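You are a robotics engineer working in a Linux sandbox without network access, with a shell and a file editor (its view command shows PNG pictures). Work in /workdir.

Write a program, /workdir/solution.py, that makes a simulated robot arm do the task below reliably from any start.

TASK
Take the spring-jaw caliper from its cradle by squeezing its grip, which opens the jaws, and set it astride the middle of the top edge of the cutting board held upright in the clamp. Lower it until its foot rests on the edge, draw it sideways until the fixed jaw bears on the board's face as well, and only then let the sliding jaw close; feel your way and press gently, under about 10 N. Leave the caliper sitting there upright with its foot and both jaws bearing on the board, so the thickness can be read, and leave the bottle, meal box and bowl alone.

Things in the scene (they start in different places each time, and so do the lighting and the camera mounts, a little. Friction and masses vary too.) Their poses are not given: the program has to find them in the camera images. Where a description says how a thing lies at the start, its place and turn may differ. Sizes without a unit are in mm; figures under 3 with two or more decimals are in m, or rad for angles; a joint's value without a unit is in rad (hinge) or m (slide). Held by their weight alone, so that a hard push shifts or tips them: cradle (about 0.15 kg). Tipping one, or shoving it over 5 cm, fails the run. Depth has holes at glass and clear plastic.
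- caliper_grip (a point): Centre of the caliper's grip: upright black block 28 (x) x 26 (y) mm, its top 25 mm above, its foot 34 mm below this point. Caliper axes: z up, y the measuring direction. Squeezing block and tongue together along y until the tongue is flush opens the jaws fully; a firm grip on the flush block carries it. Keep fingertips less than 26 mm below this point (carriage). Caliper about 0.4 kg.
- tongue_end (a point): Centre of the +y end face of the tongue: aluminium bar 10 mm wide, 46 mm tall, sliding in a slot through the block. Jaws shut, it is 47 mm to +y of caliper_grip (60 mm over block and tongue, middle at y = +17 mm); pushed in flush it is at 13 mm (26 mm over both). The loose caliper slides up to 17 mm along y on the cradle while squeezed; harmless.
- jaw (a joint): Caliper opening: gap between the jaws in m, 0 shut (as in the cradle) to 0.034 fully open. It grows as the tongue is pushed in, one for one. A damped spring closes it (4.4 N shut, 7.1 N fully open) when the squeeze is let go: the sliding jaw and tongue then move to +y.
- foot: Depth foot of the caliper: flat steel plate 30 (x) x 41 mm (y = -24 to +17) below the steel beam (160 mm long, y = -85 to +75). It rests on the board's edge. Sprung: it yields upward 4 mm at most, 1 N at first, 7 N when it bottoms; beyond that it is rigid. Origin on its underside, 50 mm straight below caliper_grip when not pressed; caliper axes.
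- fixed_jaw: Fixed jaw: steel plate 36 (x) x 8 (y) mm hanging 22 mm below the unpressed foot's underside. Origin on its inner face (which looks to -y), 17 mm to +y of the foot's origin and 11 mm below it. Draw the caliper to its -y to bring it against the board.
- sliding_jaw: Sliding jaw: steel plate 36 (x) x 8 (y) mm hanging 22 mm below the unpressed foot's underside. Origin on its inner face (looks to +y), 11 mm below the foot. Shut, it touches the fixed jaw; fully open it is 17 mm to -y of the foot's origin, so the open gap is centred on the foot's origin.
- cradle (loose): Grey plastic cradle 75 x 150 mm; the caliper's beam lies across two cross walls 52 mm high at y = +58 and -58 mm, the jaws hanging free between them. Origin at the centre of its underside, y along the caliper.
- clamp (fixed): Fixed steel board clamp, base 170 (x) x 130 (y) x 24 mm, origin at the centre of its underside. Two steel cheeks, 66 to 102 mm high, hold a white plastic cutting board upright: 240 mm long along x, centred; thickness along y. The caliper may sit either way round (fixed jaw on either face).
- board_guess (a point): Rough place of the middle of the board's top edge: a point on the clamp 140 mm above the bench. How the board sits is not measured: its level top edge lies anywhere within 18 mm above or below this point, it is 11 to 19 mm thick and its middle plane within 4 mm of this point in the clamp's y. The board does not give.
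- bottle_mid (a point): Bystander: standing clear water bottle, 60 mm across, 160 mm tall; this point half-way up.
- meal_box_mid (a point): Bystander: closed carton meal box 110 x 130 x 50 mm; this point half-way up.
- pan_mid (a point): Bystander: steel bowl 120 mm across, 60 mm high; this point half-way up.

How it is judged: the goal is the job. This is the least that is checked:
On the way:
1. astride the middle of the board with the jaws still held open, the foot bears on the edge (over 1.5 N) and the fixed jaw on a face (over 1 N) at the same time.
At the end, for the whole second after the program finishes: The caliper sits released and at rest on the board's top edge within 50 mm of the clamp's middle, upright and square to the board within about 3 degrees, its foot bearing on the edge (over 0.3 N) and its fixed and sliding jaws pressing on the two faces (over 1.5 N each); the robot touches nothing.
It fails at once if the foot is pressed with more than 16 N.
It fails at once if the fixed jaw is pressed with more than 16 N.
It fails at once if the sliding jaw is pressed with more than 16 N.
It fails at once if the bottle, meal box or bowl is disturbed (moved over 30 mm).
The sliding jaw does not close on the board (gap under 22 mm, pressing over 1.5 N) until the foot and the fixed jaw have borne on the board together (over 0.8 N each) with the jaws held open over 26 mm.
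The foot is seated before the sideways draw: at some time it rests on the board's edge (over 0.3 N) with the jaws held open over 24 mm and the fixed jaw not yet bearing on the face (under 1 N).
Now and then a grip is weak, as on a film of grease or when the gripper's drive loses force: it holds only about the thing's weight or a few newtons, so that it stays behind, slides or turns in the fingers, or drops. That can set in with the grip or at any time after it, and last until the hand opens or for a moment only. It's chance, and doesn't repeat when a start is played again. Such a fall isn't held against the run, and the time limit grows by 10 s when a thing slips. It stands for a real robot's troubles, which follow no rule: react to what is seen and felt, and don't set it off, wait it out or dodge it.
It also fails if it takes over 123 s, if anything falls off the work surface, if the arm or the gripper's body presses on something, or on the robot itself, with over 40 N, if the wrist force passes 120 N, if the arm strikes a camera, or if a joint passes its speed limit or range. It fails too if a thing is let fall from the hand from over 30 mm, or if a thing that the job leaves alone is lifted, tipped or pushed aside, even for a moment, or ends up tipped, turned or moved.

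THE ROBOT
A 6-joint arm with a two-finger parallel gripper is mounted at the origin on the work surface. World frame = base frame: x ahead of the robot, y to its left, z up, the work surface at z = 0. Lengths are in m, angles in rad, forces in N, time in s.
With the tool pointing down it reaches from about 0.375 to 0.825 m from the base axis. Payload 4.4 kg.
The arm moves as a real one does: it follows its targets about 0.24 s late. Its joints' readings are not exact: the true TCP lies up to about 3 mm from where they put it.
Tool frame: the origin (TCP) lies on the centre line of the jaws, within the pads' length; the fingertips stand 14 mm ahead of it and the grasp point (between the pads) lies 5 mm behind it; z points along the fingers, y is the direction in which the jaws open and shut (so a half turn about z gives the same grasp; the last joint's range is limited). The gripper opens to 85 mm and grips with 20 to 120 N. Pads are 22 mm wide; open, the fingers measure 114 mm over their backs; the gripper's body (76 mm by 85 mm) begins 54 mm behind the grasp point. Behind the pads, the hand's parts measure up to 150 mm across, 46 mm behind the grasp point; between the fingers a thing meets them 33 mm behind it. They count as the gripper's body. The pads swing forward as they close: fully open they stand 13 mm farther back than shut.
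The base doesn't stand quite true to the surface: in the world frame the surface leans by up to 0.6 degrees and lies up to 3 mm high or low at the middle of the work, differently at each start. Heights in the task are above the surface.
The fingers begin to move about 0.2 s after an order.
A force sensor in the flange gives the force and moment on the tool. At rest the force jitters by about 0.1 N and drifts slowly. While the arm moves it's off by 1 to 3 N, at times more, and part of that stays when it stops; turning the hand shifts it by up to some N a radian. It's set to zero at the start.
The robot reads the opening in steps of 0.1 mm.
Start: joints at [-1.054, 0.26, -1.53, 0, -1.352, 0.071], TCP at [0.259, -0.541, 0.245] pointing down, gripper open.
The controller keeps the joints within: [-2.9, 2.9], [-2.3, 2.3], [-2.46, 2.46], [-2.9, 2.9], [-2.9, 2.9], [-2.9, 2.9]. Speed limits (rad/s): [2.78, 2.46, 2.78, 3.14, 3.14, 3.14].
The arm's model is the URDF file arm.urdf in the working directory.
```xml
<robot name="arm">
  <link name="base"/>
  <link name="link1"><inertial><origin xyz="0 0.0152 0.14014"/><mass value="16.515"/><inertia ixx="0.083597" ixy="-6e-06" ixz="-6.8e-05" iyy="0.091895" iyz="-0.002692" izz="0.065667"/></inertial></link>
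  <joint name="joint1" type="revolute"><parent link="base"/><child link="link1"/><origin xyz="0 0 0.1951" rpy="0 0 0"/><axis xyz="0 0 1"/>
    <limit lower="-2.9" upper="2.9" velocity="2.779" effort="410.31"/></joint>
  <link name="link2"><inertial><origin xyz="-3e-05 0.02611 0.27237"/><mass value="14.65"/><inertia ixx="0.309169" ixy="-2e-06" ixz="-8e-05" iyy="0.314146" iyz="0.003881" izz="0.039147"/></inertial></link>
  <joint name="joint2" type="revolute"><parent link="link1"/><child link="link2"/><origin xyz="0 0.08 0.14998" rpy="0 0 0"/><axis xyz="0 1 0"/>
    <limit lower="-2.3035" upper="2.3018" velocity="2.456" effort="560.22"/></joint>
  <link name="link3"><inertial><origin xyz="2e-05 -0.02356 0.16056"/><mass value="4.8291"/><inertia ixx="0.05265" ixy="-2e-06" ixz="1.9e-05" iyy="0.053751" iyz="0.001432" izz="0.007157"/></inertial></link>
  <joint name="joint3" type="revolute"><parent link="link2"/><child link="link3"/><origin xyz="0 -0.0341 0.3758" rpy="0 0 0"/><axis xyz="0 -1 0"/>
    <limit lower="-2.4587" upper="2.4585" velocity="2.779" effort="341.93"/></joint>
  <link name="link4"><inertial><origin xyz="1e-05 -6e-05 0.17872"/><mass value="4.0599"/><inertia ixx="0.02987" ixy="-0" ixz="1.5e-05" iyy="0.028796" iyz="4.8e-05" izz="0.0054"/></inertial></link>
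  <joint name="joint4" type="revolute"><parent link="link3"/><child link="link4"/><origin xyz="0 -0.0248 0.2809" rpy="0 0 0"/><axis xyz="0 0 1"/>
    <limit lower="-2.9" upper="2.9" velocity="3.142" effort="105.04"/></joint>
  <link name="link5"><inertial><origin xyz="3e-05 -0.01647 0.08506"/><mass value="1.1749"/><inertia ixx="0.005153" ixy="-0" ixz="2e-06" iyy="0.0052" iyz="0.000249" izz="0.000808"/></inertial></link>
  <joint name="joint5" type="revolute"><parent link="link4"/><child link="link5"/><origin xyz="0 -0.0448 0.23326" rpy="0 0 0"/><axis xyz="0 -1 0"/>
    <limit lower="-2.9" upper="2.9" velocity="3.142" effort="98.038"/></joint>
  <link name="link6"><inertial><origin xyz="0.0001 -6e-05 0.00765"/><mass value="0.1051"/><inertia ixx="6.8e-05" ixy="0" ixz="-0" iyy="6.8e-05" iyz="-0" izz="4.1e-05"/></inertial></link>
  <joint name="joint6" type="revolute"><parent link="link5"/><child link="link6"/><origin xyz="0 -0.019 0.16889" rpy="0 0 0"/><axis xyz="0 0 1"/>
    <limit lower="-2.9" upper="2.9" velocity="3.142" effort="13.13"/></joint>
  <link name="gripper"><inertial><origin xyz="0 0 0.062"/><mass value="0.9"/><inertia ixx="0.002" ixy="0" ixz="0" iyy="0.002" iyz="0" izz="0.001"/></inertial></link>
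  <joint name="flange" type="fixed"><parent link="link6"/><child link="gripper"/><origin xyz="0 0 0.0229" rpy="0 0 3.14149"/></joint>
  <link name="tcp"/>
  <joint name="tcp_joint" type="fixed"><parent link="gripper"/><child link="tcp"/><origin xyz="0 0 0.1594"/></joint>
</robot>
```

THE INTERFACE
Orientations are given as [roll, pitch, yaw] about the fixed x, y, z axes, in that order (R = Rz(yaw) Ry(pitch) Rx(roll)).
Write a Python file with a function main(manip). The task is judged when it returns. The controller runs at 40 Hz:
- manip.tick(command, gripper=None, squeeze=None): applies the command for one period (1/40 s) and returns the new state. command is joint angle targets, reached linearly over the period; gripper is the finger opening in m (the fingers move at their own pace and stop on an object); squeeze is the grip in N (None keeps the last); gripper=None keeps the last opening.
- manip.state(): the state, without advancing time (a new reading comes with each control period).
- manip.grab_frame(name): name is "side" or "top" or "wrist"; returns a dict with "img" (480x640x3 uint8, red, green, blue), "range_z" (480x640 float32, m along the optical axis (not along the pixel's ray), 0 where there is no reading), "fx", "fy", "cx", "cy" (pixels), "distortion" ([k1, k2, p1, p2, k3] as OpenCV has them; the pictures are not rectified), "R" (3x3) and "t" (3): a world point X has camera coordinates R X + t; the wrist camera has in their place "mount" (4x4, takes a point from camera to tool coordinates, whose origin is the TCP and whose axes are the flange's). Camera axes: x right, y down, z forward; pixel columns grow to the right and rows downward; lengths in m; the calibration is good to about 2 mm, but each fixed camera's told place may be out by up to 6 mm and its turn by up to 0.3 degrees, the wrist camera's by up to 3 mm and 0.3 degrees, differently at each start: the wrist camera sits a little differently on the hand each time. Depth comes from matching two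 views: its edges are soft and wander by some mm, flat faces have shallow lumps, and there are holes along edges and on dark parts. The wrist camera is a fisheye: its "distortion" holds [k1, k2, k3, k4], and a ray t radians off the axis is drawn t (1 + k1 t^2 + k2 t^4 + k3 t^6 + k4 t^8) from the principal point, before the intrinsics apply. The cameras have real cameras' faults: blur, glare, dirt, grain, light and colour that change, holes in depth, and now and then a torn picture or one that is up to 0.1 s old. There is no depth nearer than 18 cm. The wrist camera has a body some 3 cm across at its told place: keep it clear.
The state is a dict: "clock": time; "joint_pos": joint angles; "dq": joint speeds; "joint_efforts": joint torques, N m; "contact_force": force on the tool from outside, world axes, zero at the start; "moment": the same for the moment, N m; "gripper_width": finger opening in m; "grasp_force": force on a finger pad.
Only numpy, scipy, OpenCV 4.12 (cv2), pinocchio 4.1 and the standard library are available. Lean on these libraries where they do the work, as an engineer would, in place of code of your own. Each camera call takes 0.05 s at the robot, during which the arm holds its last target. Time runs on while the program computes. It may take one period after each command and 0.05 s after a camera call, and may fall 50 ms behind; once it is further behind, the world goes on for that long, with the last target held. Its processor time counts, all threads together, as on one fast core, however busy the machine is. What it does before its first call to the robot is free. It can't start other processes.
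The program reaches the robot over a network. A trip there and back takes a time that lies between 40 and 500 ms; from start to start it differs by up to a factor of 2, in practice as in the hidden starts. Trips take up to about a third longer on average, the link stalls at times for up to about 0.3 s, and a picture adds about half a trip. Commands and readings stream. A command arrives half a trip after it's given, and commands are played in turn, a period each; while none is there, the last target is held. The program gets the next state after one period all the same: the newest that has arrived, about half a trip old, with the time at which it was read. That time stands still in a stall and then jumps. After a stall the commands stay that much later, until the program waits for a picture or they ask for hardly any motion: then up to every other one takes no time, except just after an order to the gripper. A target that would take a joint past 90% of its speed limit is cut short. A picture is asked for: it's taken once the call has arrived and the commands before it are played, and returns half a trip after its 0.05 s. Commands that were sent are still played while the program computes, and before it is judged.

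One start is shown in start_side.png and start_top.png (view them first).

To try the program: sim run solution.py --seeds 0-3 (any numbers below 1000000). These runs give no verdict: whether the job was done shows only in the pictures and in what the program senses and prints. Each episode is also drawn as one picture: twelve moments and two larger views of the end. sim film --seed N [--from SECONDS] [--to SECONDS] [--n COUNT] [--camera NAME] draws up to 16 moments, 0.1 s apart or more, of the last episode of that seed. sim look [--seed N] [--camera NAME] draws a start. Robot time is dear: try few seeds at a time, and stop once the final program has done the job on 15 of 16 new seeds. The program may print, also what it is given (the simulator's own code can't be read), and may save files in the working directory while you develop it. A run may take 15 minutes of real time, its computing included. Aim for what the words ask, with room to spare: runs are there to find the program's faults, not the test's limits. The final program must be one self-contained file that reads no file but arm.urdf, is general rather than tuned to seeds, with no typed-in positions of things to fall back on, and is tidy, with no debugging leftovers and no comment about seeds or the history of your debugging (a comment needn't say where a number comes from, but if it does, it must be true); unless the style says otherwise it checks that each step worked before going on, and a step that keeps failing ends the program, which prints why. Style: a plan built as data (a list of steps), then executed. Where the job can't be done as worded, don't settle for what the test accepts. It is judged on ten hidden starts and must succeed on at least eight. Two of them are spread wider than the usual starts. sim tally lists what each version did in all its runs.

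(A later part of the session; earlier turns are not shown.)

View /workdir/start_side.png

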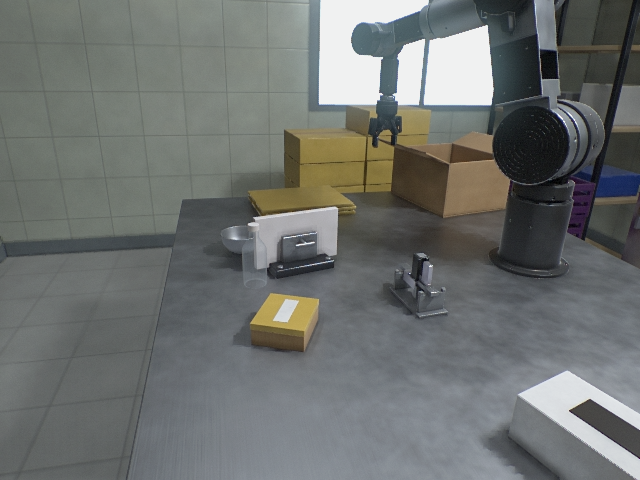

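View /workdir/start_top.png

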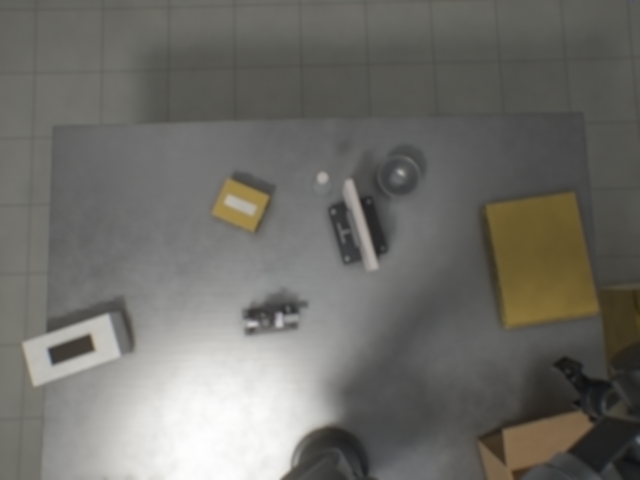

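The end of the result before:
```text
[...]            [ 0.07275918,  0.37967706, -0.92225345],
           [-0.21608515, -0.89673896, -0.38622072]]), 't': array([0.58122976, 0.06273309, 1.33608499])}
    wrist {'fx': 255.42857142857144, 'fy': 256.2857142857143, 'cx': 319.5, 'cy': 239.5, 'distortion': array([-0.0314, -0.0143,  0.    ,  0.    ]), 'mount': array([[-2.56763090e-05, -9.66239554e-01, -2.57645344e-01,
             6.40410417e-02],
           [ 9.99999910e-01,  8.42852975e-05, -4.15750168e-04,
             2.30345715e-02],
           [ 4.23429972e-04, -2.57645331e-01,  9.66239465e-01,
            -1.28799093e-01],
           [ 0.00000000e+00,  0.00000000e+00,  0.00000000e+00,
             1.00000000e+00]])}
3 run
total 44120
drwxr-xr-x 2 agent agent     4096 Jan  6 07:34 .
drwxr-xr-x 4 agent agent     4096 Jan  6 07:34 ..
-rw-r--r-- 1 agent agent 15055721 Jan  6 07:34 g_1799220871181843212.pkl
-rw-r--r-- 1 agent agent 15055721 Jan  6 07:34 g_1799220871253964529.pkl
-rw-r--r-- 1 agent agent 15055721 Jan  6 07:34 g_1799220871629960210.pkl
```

```bash
cd /workdir; cat > viz.py <<'E'
import numpy as np, cv2, pickle, glob
def rays(f):
    h,w=f['range_z'].shape
    uv=np.stack(np.meshgrid(np.arange(w),np.arange(h)),-1).reshape(-1,1,2).astype(np.float64)
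    K=np.array([[f['fx'],0,f['cx']],[0,f['fy'],f['cy']],[0,0,1]])
    if 'mount' in f: xy=cv2.fisheye.undistortPoints(uv,K,np.array(f['distortion'][:4]))
    else: xy=cv2.undistortPoints(uv,K,f['distortion'])
    return np.concatenate([xy.reshape(h,w,2),np.ones((h,w,1))],-1)
def cloud(f,T=None):
    P=rays(f)*f['range_z'][...,None]
    if 'mount' in f:
        M=T@f['mount']; return P@M[:3,:3].T+M[:3,3]
    return (P-f['t'])@f['R']
def col(z,ok,lo=-.01,hi=.17):
    c=cv2.applyColorMap(np.clip((z-lo)/(hi-lo)*255,0,255).astype(np.uint8),cv2.COLORMAP_TURBO); c[~ok]=0; return c
if __name__=='__main__':
    rows=[]
    for p in sorted(glob.glob('data/g_*.pkl')):
        fr=pickle.load(open(p,'rb'))
        r=[]
        for n in ('top','side','wrist'):
            f=fr[n][0]
            if n=='wrist': r.append(col(f['range_z'],f['range_z']>0,0,.6)); continue
            r.append(col(cloud(f)[...,2],f['range_z']>0))
        rows.append(np.hstack(r))
    cv2.imwrite('m.png',np.vstack(rows))
E
python viz.py
```

View /workdir/m.png

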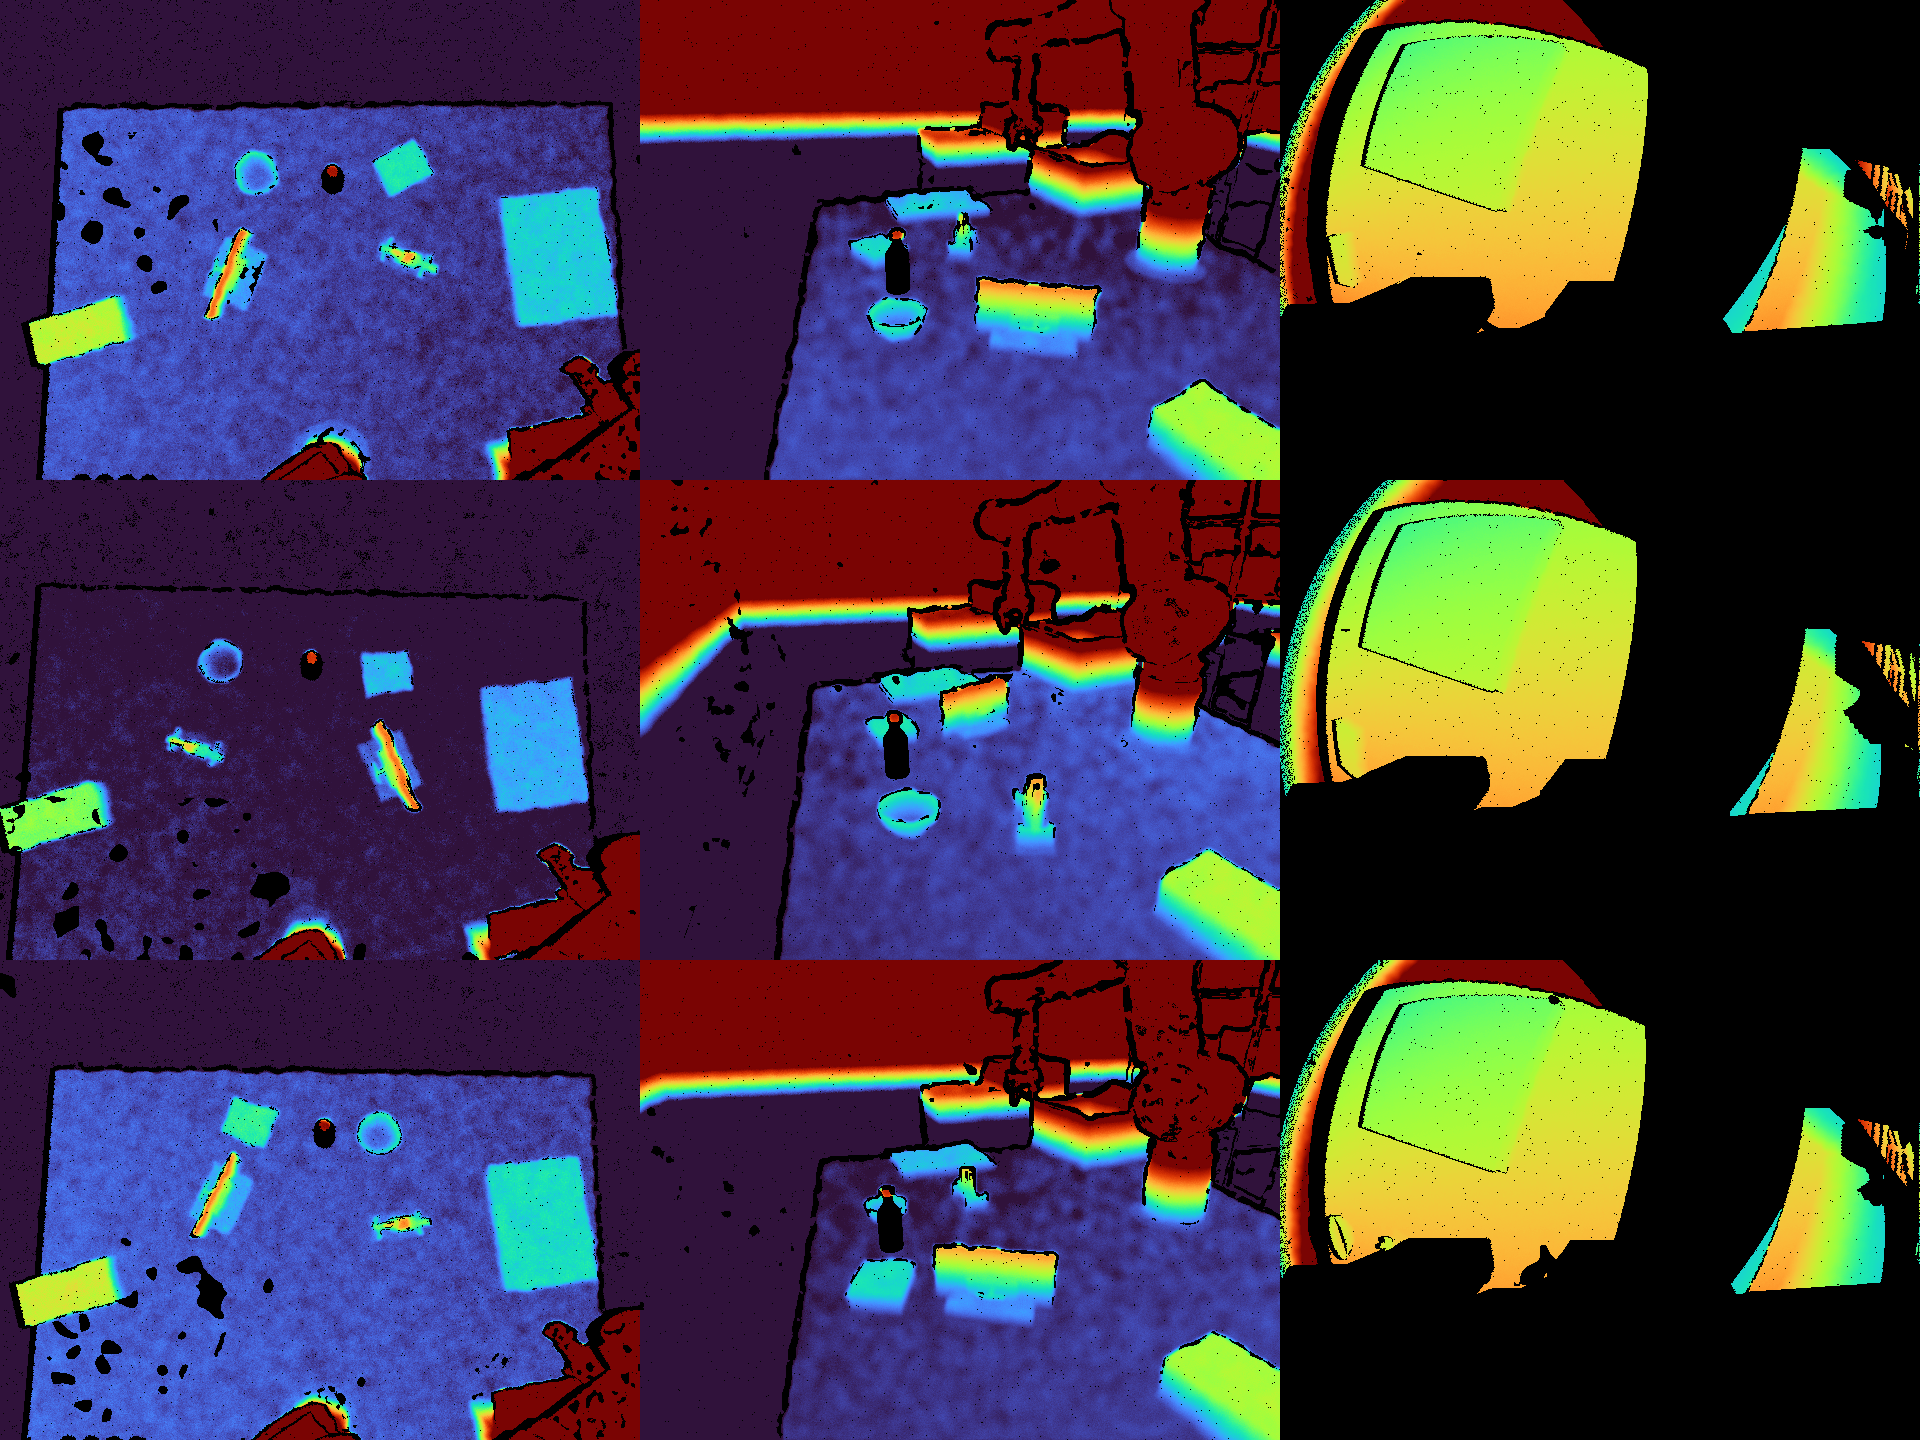

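```bash
cd /workdir; cat > base.py <<'E'
import numpy as np, cv2, pinocchio as pin
from scipy.spatial.transform import Rotation
from viz import rays, cloud
model=pin.buildModelFromUrdf('arm.urdf'); data=model.createData(); TCP=model.getFrameId('tcp')
def fk(q):
    pin.framesForwardKinematics(model,data,np.asarray(q,float)); return data.oMf[TCP].homogeneous.copy()
def ik(T,q):
    q=np.array(q,float); G=pin.SE3(T)
    for _ in range(30):
        J=pin.computeFrameJacobian(model,data,q,TCP)
        e=pin.log6(pin.SE3(fk(q)).actInv(G)).vector
        if np.linalg.norm(e)<1e-7: break
        d=np.linalg.solve(J.T@J+1e-8*np.eye(6),J.T@e); q+=d*min(1,.4/np.abs(d).max())
    return q
def down(p,yaw):
    T=np.eye(4); T[:3,:3]=Rotation.from_euler('xyz',[np.pi,0,yaw]).as_matrix(); T[:3,3]=p; return T
def plane(P):
    A=np.c_[P[:,:2],np.ones(len(P))]; k=np.abs(P[:,2]-np.median(P[:,2]))<.015
    for tol in (.008,.006,.005):
        c=np.linalg.lstsq(A[k],P[k,2],rcond=None)[0]; k=np.abs(A@c-P[:,2])<tol
    return c
def coarse(f,verbose=False):
    P=cloud(f); ok=f['range_z']>0
    r=np.hypot(P[...,0],P[...,1])
    reg=ok&(r>.25)&(r<.95)&(P[...,0]>.15)&(np.abs(P[...,1])<.6)
    c=plane(P[reg&(np.abs(P[...,2])<.04)][::7])
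    h=P[...,2]-(P[...,:2]@c[:2]+c[2])
    m=(reg&(h>.035)&(h<.2)).astype(np.uint8)
    n,lab=cv2.connectedComponents(cv2.morphologyEx(m,cv2.MORPH_CLOSE,np.ones((3,3))))
    out=[]
    for i in range(1,n):
        k=(lab==i)&(m>0)
        if k.sum()<60: continue
        Q=P[k][:,:2]; H=h[k]; top=np.percentile(H,97)
        def ax(Q):
            mu=Q.mean(0); w,v=np.linalg.eigh(np.cov(Q.T)); u=(Q-mu)@v
            lo,hi=np.percentile(u,[1,99],axis=0); return mu+v@((lo+hi)/2),np.arctan2(v[1,1],v[0,1]),(hi-lo)[::-1]
        out.append(dict(n=k.sum(),top=top,all=ax(Q),up=ax(Q[H>top-.025]) if (H>top-.025).sum()>5 else None))
        if verbose: print(out[-1])
    return out
if __name__=='__main__':
    import glob,pickle
    np.set_printoptions(precision=3,suppress=True,legacy='1.25')
    print(fk([-1.054, 0.26, -1.53, 0, -1.352, 0.071]))
    for yaw in (0,np.pi): print(ik(down([.55,0,.2],yaw),[0, 0.26, -1.53, 0, -1.352, 0.071]))
    for p in sorted(glob.glob('data/g_*.pkl')):
        print(p); coarse(pickle.load(open(p,'rb'))['top'][0],True)
E
python base.py
```

```text
[[ 0.431 -0.902 -0.     0.259]
 [-0.902 -0.431  0.    -0.541]
 [-0.     0.    -1.     0.245]
 [ 0.     0.     0.     1.   ]]
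[ 0.078  0.164 -1.733  0.    -1.245  0.078]
[ 0.078  0.164 -1.733 -0.    -1.245  3.219]
data/g_1799220871181843212.pkl
{'n': 1798, 'top': 0.054455057867515554, 'all': (array([ 0.804, -0.197]), 2.1364917922007978, array([0.132, 0.106])), 'up': (array([ 0.804, -0.197]), 2.1364917922007978, array([0.132, 0.106]))}
{'n': 415, 'top': 0.05300190043788369, 'all': (array([0.795, 0.214]), 2.0183668736440206, array([0.11 , 0.107])), 'up': (array([0.795, 0.214]), 2.0183668736440206, array([0.11 , 0.107]))}
{'n': 92, 'top': 0.16102144701732513, 'all': (array([ 0.782, -0.002]), -3.0444440821256835, array([0.059, 0.025])), 'up': (array([ 0.767, -0.003]), -2.762267503905596, array([0.031, 0.025]))}
{'n': 5485, 'top': 0.04946780315176935, 'all': (array([ 0.551, -0.541]), -3.0859412487176567, array([0.335, 0.123])), 'up': (array([ 0.551, -0.541]), -3.0859412487176567, array([0.335, 0.123]))}
{'n': 1584, 'top': 0.1274426294412568, 'all': (array([0.512, 0.283]), 2.7642988573981913, array([0.241, 0.081])), 'up': (array([0.51, 0.27]), 2.7881862598571465, array([0.231, 0.021]))}
{'n': 717, 'top': 0.11811218081495121, 'all': (array([ 0.551, -0.208]), 1.1863611408335677, array([0.153, 0.055])), 'up': (array([ 0.557, -0.186]), 1.225041645218763, array([0.054, 0.027]))}
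{'n': 904, 'top': 0.08384861565022457, 'all': (array([0.383, 0.583]), -2.9665655840633267, array([0.117, 0.045])), 'up': (array([0.383, 0.583]), -2.994804554203382, array([0.112, 0.043]))}
data/g_1799220871253964529.pkl
{'n': 393, 'top': 0.05113543068580867, 'all': (array([0.775, 0.275]), 2.3832050806460123, array([0.114, 0.101])), 'up': (array([0.775, 0.275]), 2.3832050806460123, array([0.114, 0.101]))}
{'n': 96, 'top': 0.16481060282820906, 'all': (array([0.78 , 0.021]), -3.0547755621459225, array([0.062, 0.024])), 'up': (array([0.764, 0.02 ]), -3.0842225942814596, array([0.03 , 0.023]))}
{'n': 1764, 'top': 0.056514198775705536, 'all': (array([ 0.752, -0.193]), 1.691067083396845, array([0.129, 0.109])), 'up': (array([ 0.752, -0.193]), 1.691067083396845, array([0.129, 0.109]))}
{'n': 5136, 'top': 0.050792597161821156, 'all': (array([ 0.548, -0.54 ]), -3.0836979442303605, array([0.337, 0.125])), 'up': (array([ 0.548, -0.54 ]), -3.0836979442303605, array([0.337, 0.125]))}
{'n': 1661, 'top': 0.1425992554483063, 'all': (array([ 0.491, -0.196]), -2.761364976073585, array([0.227, 0.088])), 'up': (array([ 0.494, -0.203]), -2.752506667401061, array([0.23 , 0.024]))}
{'n': 639, 'top': 0.11600815442445114, 'all': (array([0.533, 0.332]), 1.2121678970194218, array([0.155, 0.053])), 'up': (array([0.54 , 0.353]), 1.2240714211880306, array([0.066, 0.02 ]))}
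{'n': 715, 'top': 0.08220387184595729, 'all': (array([0.374, 0.585]), -3.004297649357037, array([0.114, 0.039])), 'up': (array([0.375, 0.584]), -3.027869135853743, array([0.111, 0.039]))}
data/g_1799220871629960210.pkl
{'n': 1665, 'top': 0.05613119075894537, 'all': (array([0.829, 0.207]), 1.2258444330082798, array([0.126, 0.107])), 'up': (array([0.829, 0.207]), 1.2258444330082798, array([0.126, 0.107]))}
{'n': 468, 'top': 0.05178596213141727, 'all': (array([ 0.803, -0.162]), 1.040798689072437, array([0.115, 0.112])), 'up': (array([ 0.803, -0.162]), 1.040798689072437, array([0.115, 0.112]))}
{'n': 97, 'top': 0.16407361150019253, 'all': (array([ 0.811, -0.007]), 3.082444381457658, array([0.063, 0.026])), 'up': (array([ 0.794, -0.005]), -2.45534920727419, array([0.028, 0.024]))}
{'n': 1372, 'top': 0.11975029034481861, 'all': (array([0.626, 0.294]), 2.713107107299855, array([0.235, 0.071])), 'up': (array([0.617, 0.281]), 2.7117871089097383, array([0.227, 0.02 ]))}
{'n': 5139, 'top': 0.0504599429643625, 'all': (array([ 0.546, -0.542]), -3.0772515077114675, array([0.338, 0.123])), 'up': (array([ 0.546, -0.542]), -3.0772515077114675, array([0.338, 0.123]))}
{'n': 615, 'top': 0.11746358271080995, 'all': (array([ 0.544, -0.219]), 1.692223010700914, array([0.148, 0.052])), 'up': (array([ 0.545, -0.203]), 1.7255279607010765, array([0.059, 0.024]))}
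{'n': 912, 'top': 0.08591005145073499, 'all': (array([0.383, 0.58 ]), -3.0096083488969905, array([0.12 , 0.047])), 'up': (array([0.382, 0.58 ]), -3.024703645544093, array([0.117, 0.047]))}
```

```bash
cd /workdir; cat > mk.sh <<'E'
#!/bin/bash
# concatenate dev helpers with a script
( sed '/^if __name__/,$d' viz.py; sed '/^if __name__/,$d;/^from viz/d' base.py; cat $1 ) > $2
E
chmod +x mk.sh; cat > look_body.py <<'E'
import time
def main(manip):
    q=np.array(manip.state()['joint_pos'])
    f=manip.grab_frame('top'); obs=coarse(f)
    board=[o for o in obs if o['top']>.105 and o['up'][2][0]>.19 and o['up'][2][1]<.04][0]
    cal=[o for o in obs if .1<o['top']<.14 and .12<o['all'][2][0]<.19][0]
    log=[]
    def move(T,dur):
        nonlocal q
        q1=ik(T,q); n=int(dur*40)
        for i in range(1,n+1):
            s=i/n; s=s**3*(10-15*s+6*s*s); st=manip.tick(q+(q1-q)*s); log.append((q+(q1-q)*s,st))
        q=q1
        for i in range(30): st=manip.tick(q); log.append((q,st))
    wrap=lambda a:(a+np.pi/2)%np.pi-np.pi/2
    out={'top':f,'views':[]}
    T=fk(q); T[2,3]=.3; move(T,.6)
    for name,c,yaw,top in (('cal',cal['all'][0],wrap(cal['all'][1]-np.pi/2),.12),('board',board['up'][0],wrap(board['up'][1]),board['top'])):
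        for j,(dx,dy,dz) in enumerate(((-.05,-.023,.08),(0,-.023,.08),(-.03,.05,.08),(-.03,-.09,.08))):
            T=down([c[0],c[1],top+dz],yaw); T[:3,3]+=T[:3,:3]@[dx,dy,0]
            if j==0:
                T2=T.copy(); T2[2,3]=.28; move(T2,2)
            move(T,.8)
            w=manip.grab_frame('wrist'); out['views'].append((name,w,fk(manip.state()['joint_pos']),fk(q)))
        T[2,3]=.28; move(T,.7)
    out['log']=log
    pickle.dump(out,open(f'data/l_{time.time_ns()}.pkl','wb'))
E
./mk.sh look_body.py look.py; sim run look.py --seeds 3-5
```

```text
seed 3: ran (28.97 s)
  peaks (forces smoothed over 0.04 s; joint_speed as a share of its limit): {'wrist_N': 1.42, 'joint_speed': 0.49}
seed 4: ran (27.65 s)
  peaks (forces smoothed over 0.04 s; joint_speed as a share of its limit): {'wrist_N': 1.4, 'joint_speed': 0.27}
seed 5: ran (29.25 s)
  peaks (forces smoothed over 0.04 s; joint_speed as a share of its limit): {'wrist_N': 1.59, 'joint_speed': 0.58}
seed 3 drawn, picture: /workdir/pics/film_6_3.png
seed 4 drawn, picture: /workdir/pics/film_6_4.png
seed 5 drawn, picture: /workdir/pics/film_6_5.png
3 run
```

```bash
cd /workdir; cat > v2.py <<'E'
from viz import *
import sys
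for j,p in enumerate(sorted(glob.glob('data/l_*.pkl'))):
    d=pickle.load(open(p,'rb')); a=[];b=[]
    for name,w,T,Tc in d['views']:
        a.append(w['img'][...,::-1][40:400,140:500]); b.append(col(cloud(w,T)[...,2],w['range_z']>0)[40:400,140:500])
    cv2.imwrite(f'm{j}.png',np.vstack([np.hstack(a[:4]),np.hstack(b[:4]),np.hstack(a[4:]),np.hstack(b[4:])]))
E
python v2.py
```

View /workdir/m0.png

View /workdir/m2.png

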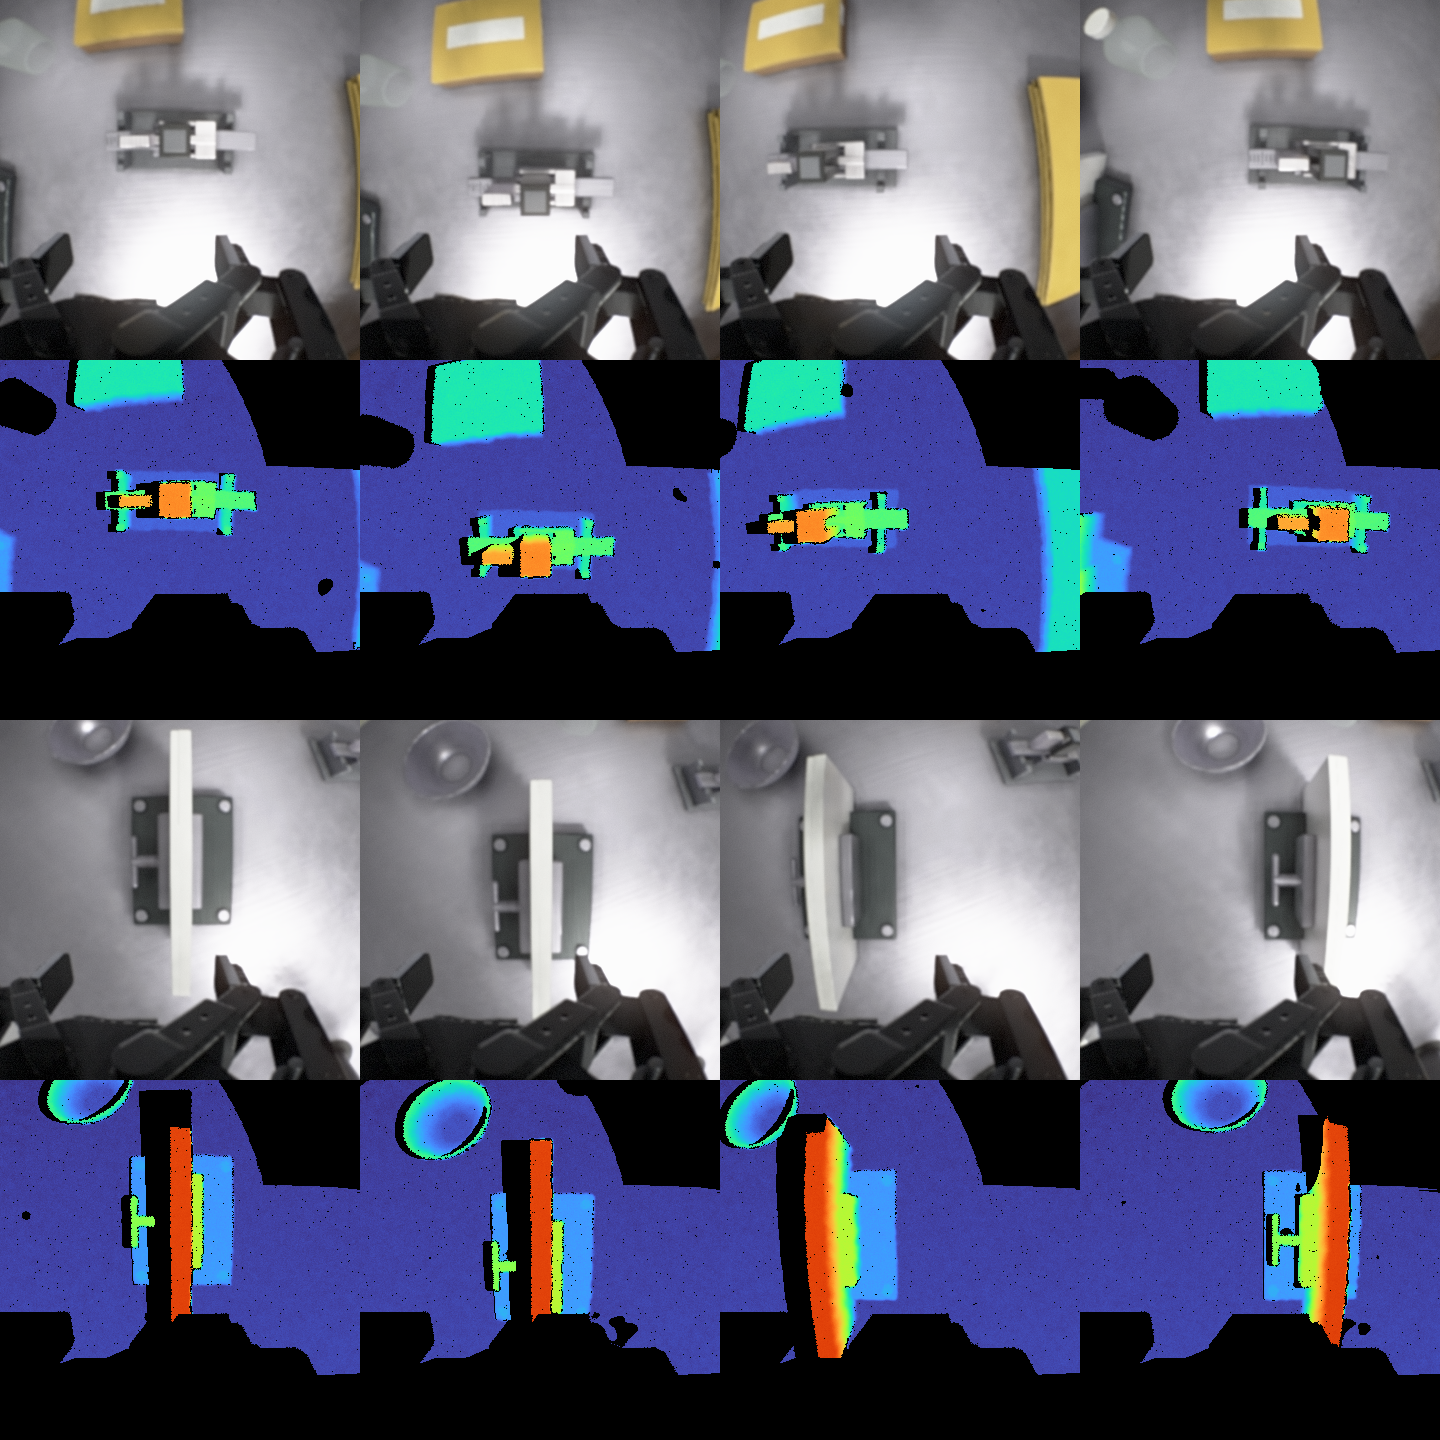

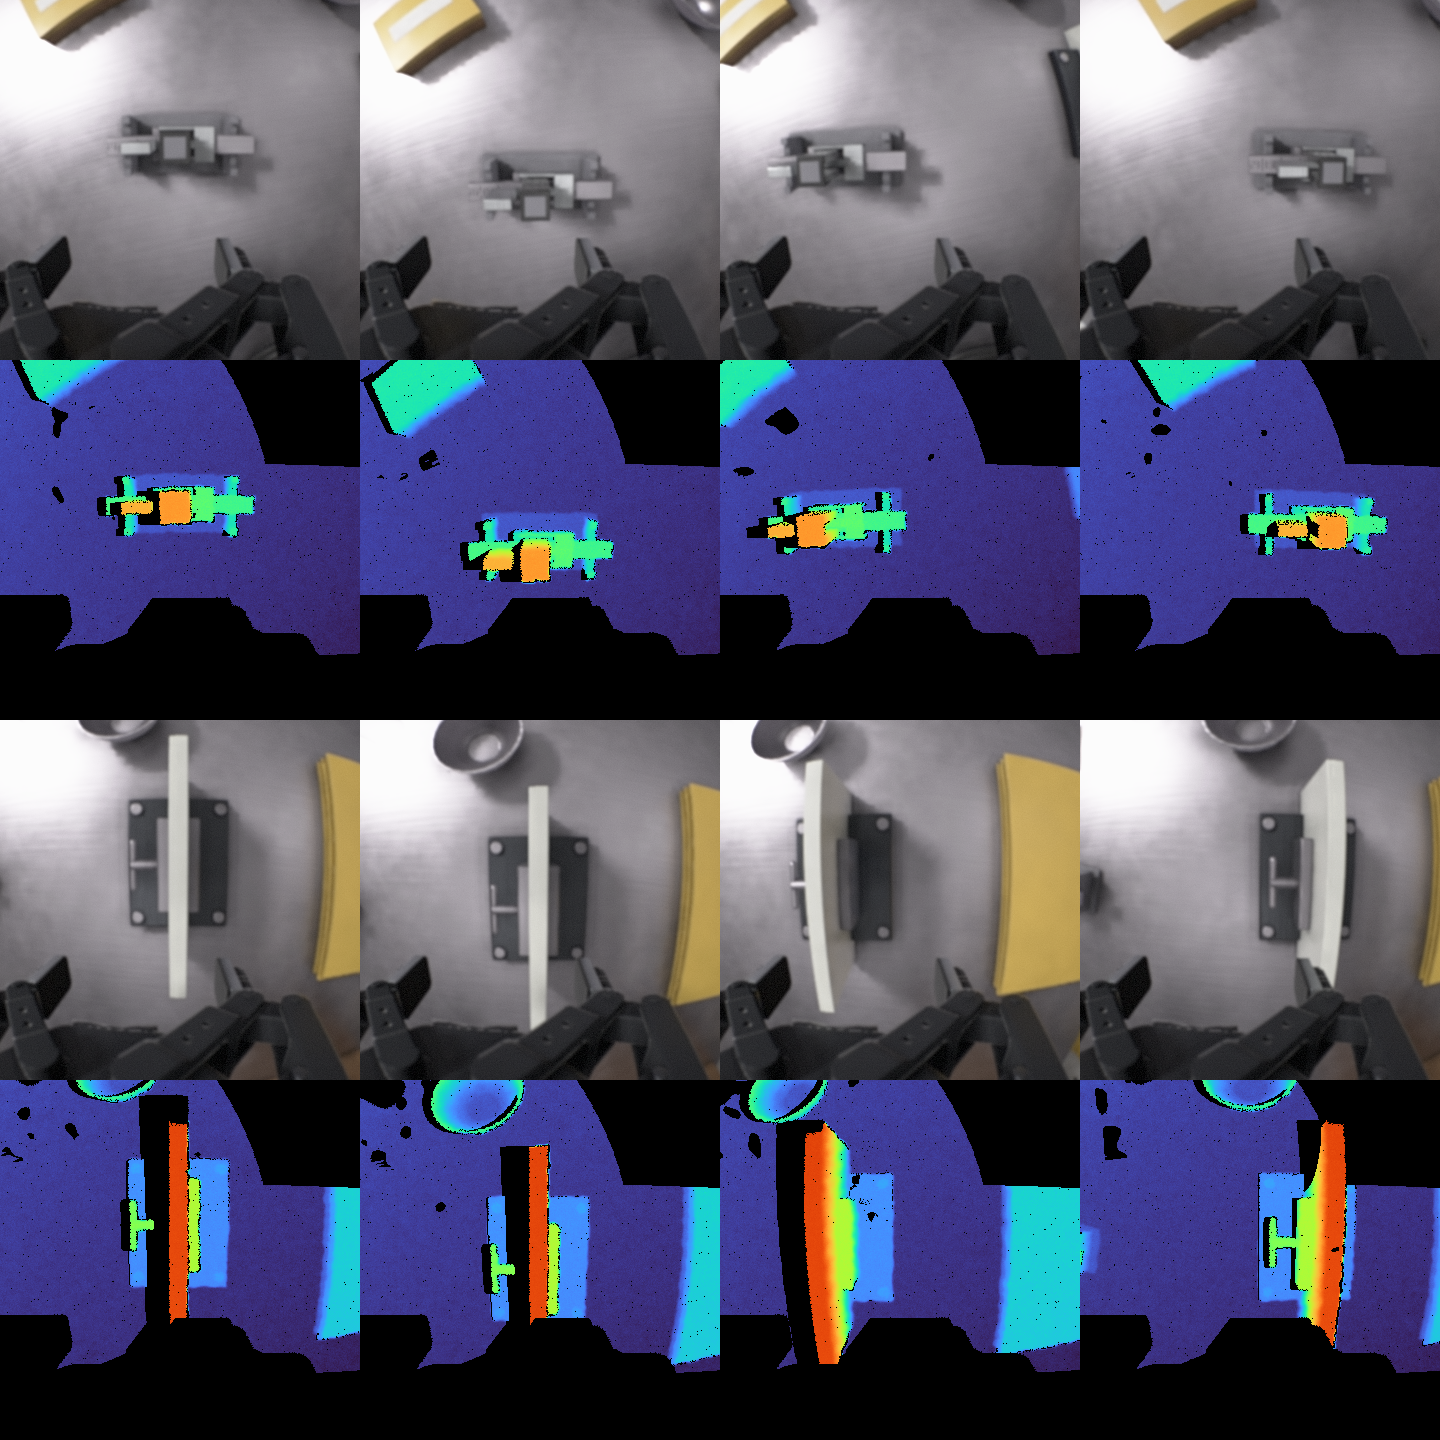

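```bash
cd /workdir; cat > v3.py <<'E'
from base import *
from viz import *
np.set_printoptions(precision=4,suppress=True,legacy='1.25',linewidth=160)
ims=[]
for j,p in enumerate(sorted(glob.glob('data/l_*.pkl'))):
    d=pickle.load(open(p,'rb')); row=[]
    for i,(name,w,T,Tc) in enumerate(d['views']):
        P=cloud(w,T); ok=w['range_z']>0
        c=(T@[.05,.023,0,1])[:2]
        near=ok&(np.linalg.norm(P[...,:2]-c,axis=-1)<.2)
        pl=plane(P[near&(np.abs(P[...,2])<.015)][::5])
        Q=P[ok&(np.linalg.norm(P[...,:2]-c,axis=-1)<.2)]
        h=Q[:,2]-(Q[:,:2]@pl[:2]+pl[2])
        if name=='cal':
            k=(h>.105)&(h<.135)&(np.linalg.norm(Q[:,:2]-c,axis=1)<.12)
        else:
            top=np.percentile(h[h>.11],70); k=np.abs(h-top)<.003
        r=cv2.minAreaRect((Q[k,:2]*1000).astype(np.float32))
        print(j,name,'plane',pl,pl@[*c,1],'h',np.percentile(h[k],[20,50,80]),'z',np.median(Q[k,2]),np.round(r[0],1),np.round(r[1],1),round(r[2],1),'track',(T-Tc)[:3,3]*1000)
        if i==0:
            L=(Q-[*c,0])@T[:3,:3]
            im=np.zeros((500,1000,3),np.uint8); cc=col(h[:,None],np.ones((len(h),1),bool),0,.13)[:,0]
            for a,b in sorted(zip(L.tolist(),cc.tolist()),key=lambda t:-t[0][2]): cv2.circle(im,(int(500+a[1]*5000),int(250-a[0]*5000)),2,b,-1)
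            z=cv2.resize(w['img'][130:230,230:430,::-1],(1000,500),interpolation=cv2.INTER_CUBIC)
            ims.append(np.hstack([im,z]))
            print(np.histogram(h[np.linalg.norm(Q[:,:2]-c,axis=1)<.1]*1000,np.arange(40,130,2))[0])
cv2.imwrite('m.png',np.vstack(ims))
E
python v3.py
```

View /workdir/m.png

```text
0 cal plane [-0.0052  0.0014  0.006 ] 0.0024947603361627564 h [0.1135 0.1192 0.1202] z 0.1216295626809723 [ 624.  -189.9] [61.  29.3] 86.1 track [-0.0912  0.0894 -0.6405]
[ 37  29  39  55  69 203 187  87  91 172 428 428 287 377  28  11   9  11   4   4   2   3   5   5   6   5   3   5   3   3   6   9  13  19  22  40 242  50  57
 585 334   1   0   0]
0 cal plane [-0.0054  0.0017  0.0064] 0.0024723575198098997 h [0.1131 0.119  0.12  ] z 0.12165350257315169 [ 622.6 -189.9] [61.7 31.8] 86.3 track [0.     0.0113 0.1759]
0 cal plane [-0.0053  0.0019  0.0066] 0.002713396777922609 h [0.1132 0.119  0.12  ] z 0.12194598851732211 [ 622.9 -193.1] [56.1 29.8] 86.0 track [0.1013 0.0836 0.297 ]
0 cal plane [-0.006   0.0012  0.0063] 0.0022500704700824208 h [0.1132 0.1188 0.1199] z 0.12101139669833844 [ 623.4 -191.8] [63.3 29.5] 88.0 track [-0.1766 -0.1019 -0.7062]
0 board plane [-0.0064  0.0027  0.005 ] 0.0018665311053796302 h [0.1389 0.1395 0.1401] z 0.14133328446625767 [544.  131.3] [ 16.5 166.5] 68.5 track [-0.1482 -0.0233 -0.6628]
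0 board plane [-0.0046  0.0028  0.0043] 0.0019345472440892597 h [0.1388 0.1394 0.14  ] z 0.1413244336513062 [584.7 115.1] [ 16.4 153.7] 68.5 track [-0.1091  0.0318 -0.3793]
0 board plane [-0.0062  0.0034  0.0051] 0.0020144827973575283 h [0.1387 0.1393 0.1399] z 0.14145894608448625 [544.1 130.4] [ 19.3 210.2] 68.6 track [-0.0553  0.0446 -0.3442]
0 board plane [-0.0051  0.0019  0.0046] 0.002011950056038097 h [0.1386 0.1393 0.1399] z 0.14131300203345964 [556.7 126. ] [ 18.7 209.6] 68.7 track [ 0.4172 -0.3329  1.2897]
1 cal plane [-0.0002  0.0111 -0.0014] 0.0017168471543558955 h [0.1135 0.1191 0.1199] z 0.12080491430785492 [505.4 305.8] [60.6 28.7] 66.2 track [-0.1215 -0.0483 -0.597 ]
[ 34  32  53  46  61 183 190  92  95 151 416 450 295 370  29   7  13   8   6   5   2   4   2   6   4   1   3  11   4   1   7  13  17  23  26  35 229  42  62
 652 240   0   0   0]
1 cal plane [-0.0003  0.0113 -0.0011] 0.0017391369699282751 h [0.1131 0.119  0.1201] z 0.12096919686339327 [504.8 306.5] [60.  32.5] 66.2 track [-0.1545 -0.0577 -0.5865]
1 cal plane [-0.0003  0.0117 -0.0016] 0.0008118858412347837 h [0.1133 0.119  0.12  ] z 0.12066011852853123 [505.1 304.1] [58.2 29.9] 65.4 track [-0.0159  0.0405 -0.1251]
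1 cal plane [-0.0005  0.0113 -0.0008] 0.0027816416008028077 h [0.1131 0.1188 0.1199] z 0.1209951481982866 [505.4 304.6] [63.9 30.5] 65.0 track [0.1963 0.1132 1.1963]
1 board plane [ 0.0021  0.0098 -0.0015] -0.0029870545576416536 h [0.13   0.1307 0.1313] z 0.127648383493205 [ 553.8 -269.8] [ 17.9 184.8] 78.7 track [-0.0763  0.0682 -0.5469]
1 board plane [ 0.0021  0.0103 -0.0012] -0.0027947131692395762 h [0.1301 0.1307 0.1312] z 0.12782570489526032 [ 583.2 -275.8] [ 18.  146.2] 78.6 track [ 0.0645 -0.0018  0.2952]
1 board plane [ 0.002   0.0102 -0.0011] -0.0034539888087034504 h [0.1299 0.1306 0.1312] z 0.1278453958294693 [ 547.3 -268.9] [ 19.5 222.2] 78.8 track [-0.0474 -0.3342  0.5148]
1 board plane [ 0.0032  0.0093 -0.0011] -0.0011562525497928733 h [0.1298 0.1305 0.1311] z 0.12867216566653486 [ 555.8 -269. ] [ 20.7 206.4] 78.4 track [ 0.0851 -0.0248  0.2436]
2 cal plane [ 0.0097  0.0083 -0.0066] -0.000676940491203426 h [0.1135 0.119  0.1201] z 0.11843202823956012 [501.8 149.6] [60.  28.5] 82.7 track [0.1555 0.1091 0.4957]
[ 32  37  44  58  63 150 203  84 100 155 438 462 279 357  23   9   4   7  10   4   4   1   6   4   2   7   2   6   7  10   9  12  18  15  25  43 238  52  52
 577 273   0   0   0]
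2 cal plane [ 0.0088  0.0079 -0.0062] -0.0004997849958053692 h [0.113  0.1189 0.12  ] z 0.1181427795057328 [501.2 150.5] [61.5 32.6] 80.5 track [-0.0852  0.0304 -0.2286]
2 cal plane [ 0.0116  0.0091 -0.0072] -0.0008846523558900818 h [0.1132 0.119  0.1199] z 0.11885894268164938 [502.6 146.9] [54.6 31.4] 80.4 track [-0.2905 -0.0377 -0.6067]
2 cal plane [ 0.0087  0.0074 -0.0061] -9.167348861045463e-05 h [0.1131 0.1187 0.1199] z 0.1179732193818335 [502.5 147.9] [64.5 31.2] 76.1 track [0.3504 0.1185 1.2357]
2 board plane [ 0.0105  0.0067 -0.005 ] -0.0013157509766167632 h [0.1402 0.1408 0.1414] z 0.13960702732574998 [ 525.1 -267.3] [176.2  15.4] 4.2 track [-0.0934  0.0791 -0.6539]
2 board plane [ 0.0116  0.0072 -0.0052] -0.0005550091216078605 h [0.1401 0.1407 0.1413] z 0.14014275246170693 [ 562.2 -264.6] [153.1  15.3] 4.1 track [-0.1053  0.0543 -0.3579]
2 board plane [ 0.0103  0.0069 -0.0042] -0.0009618348428901795 h [0.1401 0.1407 0.1413] z 0.1400180047016131 [ 522.5 -268.2] [226.   17.1] 4.4 track [-0.1328  0.1585 -0.7943]
2 board plane [ 0.0109  0.0065 -0.0056] -0.0010894424527242638 h [0.1399 0.1406 0.1413] z 0.1392190420558888 [ 535.2 -265.8] [207.4  16.7] 4.2 track [-0.0086 -0.4792  0.3129]
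```

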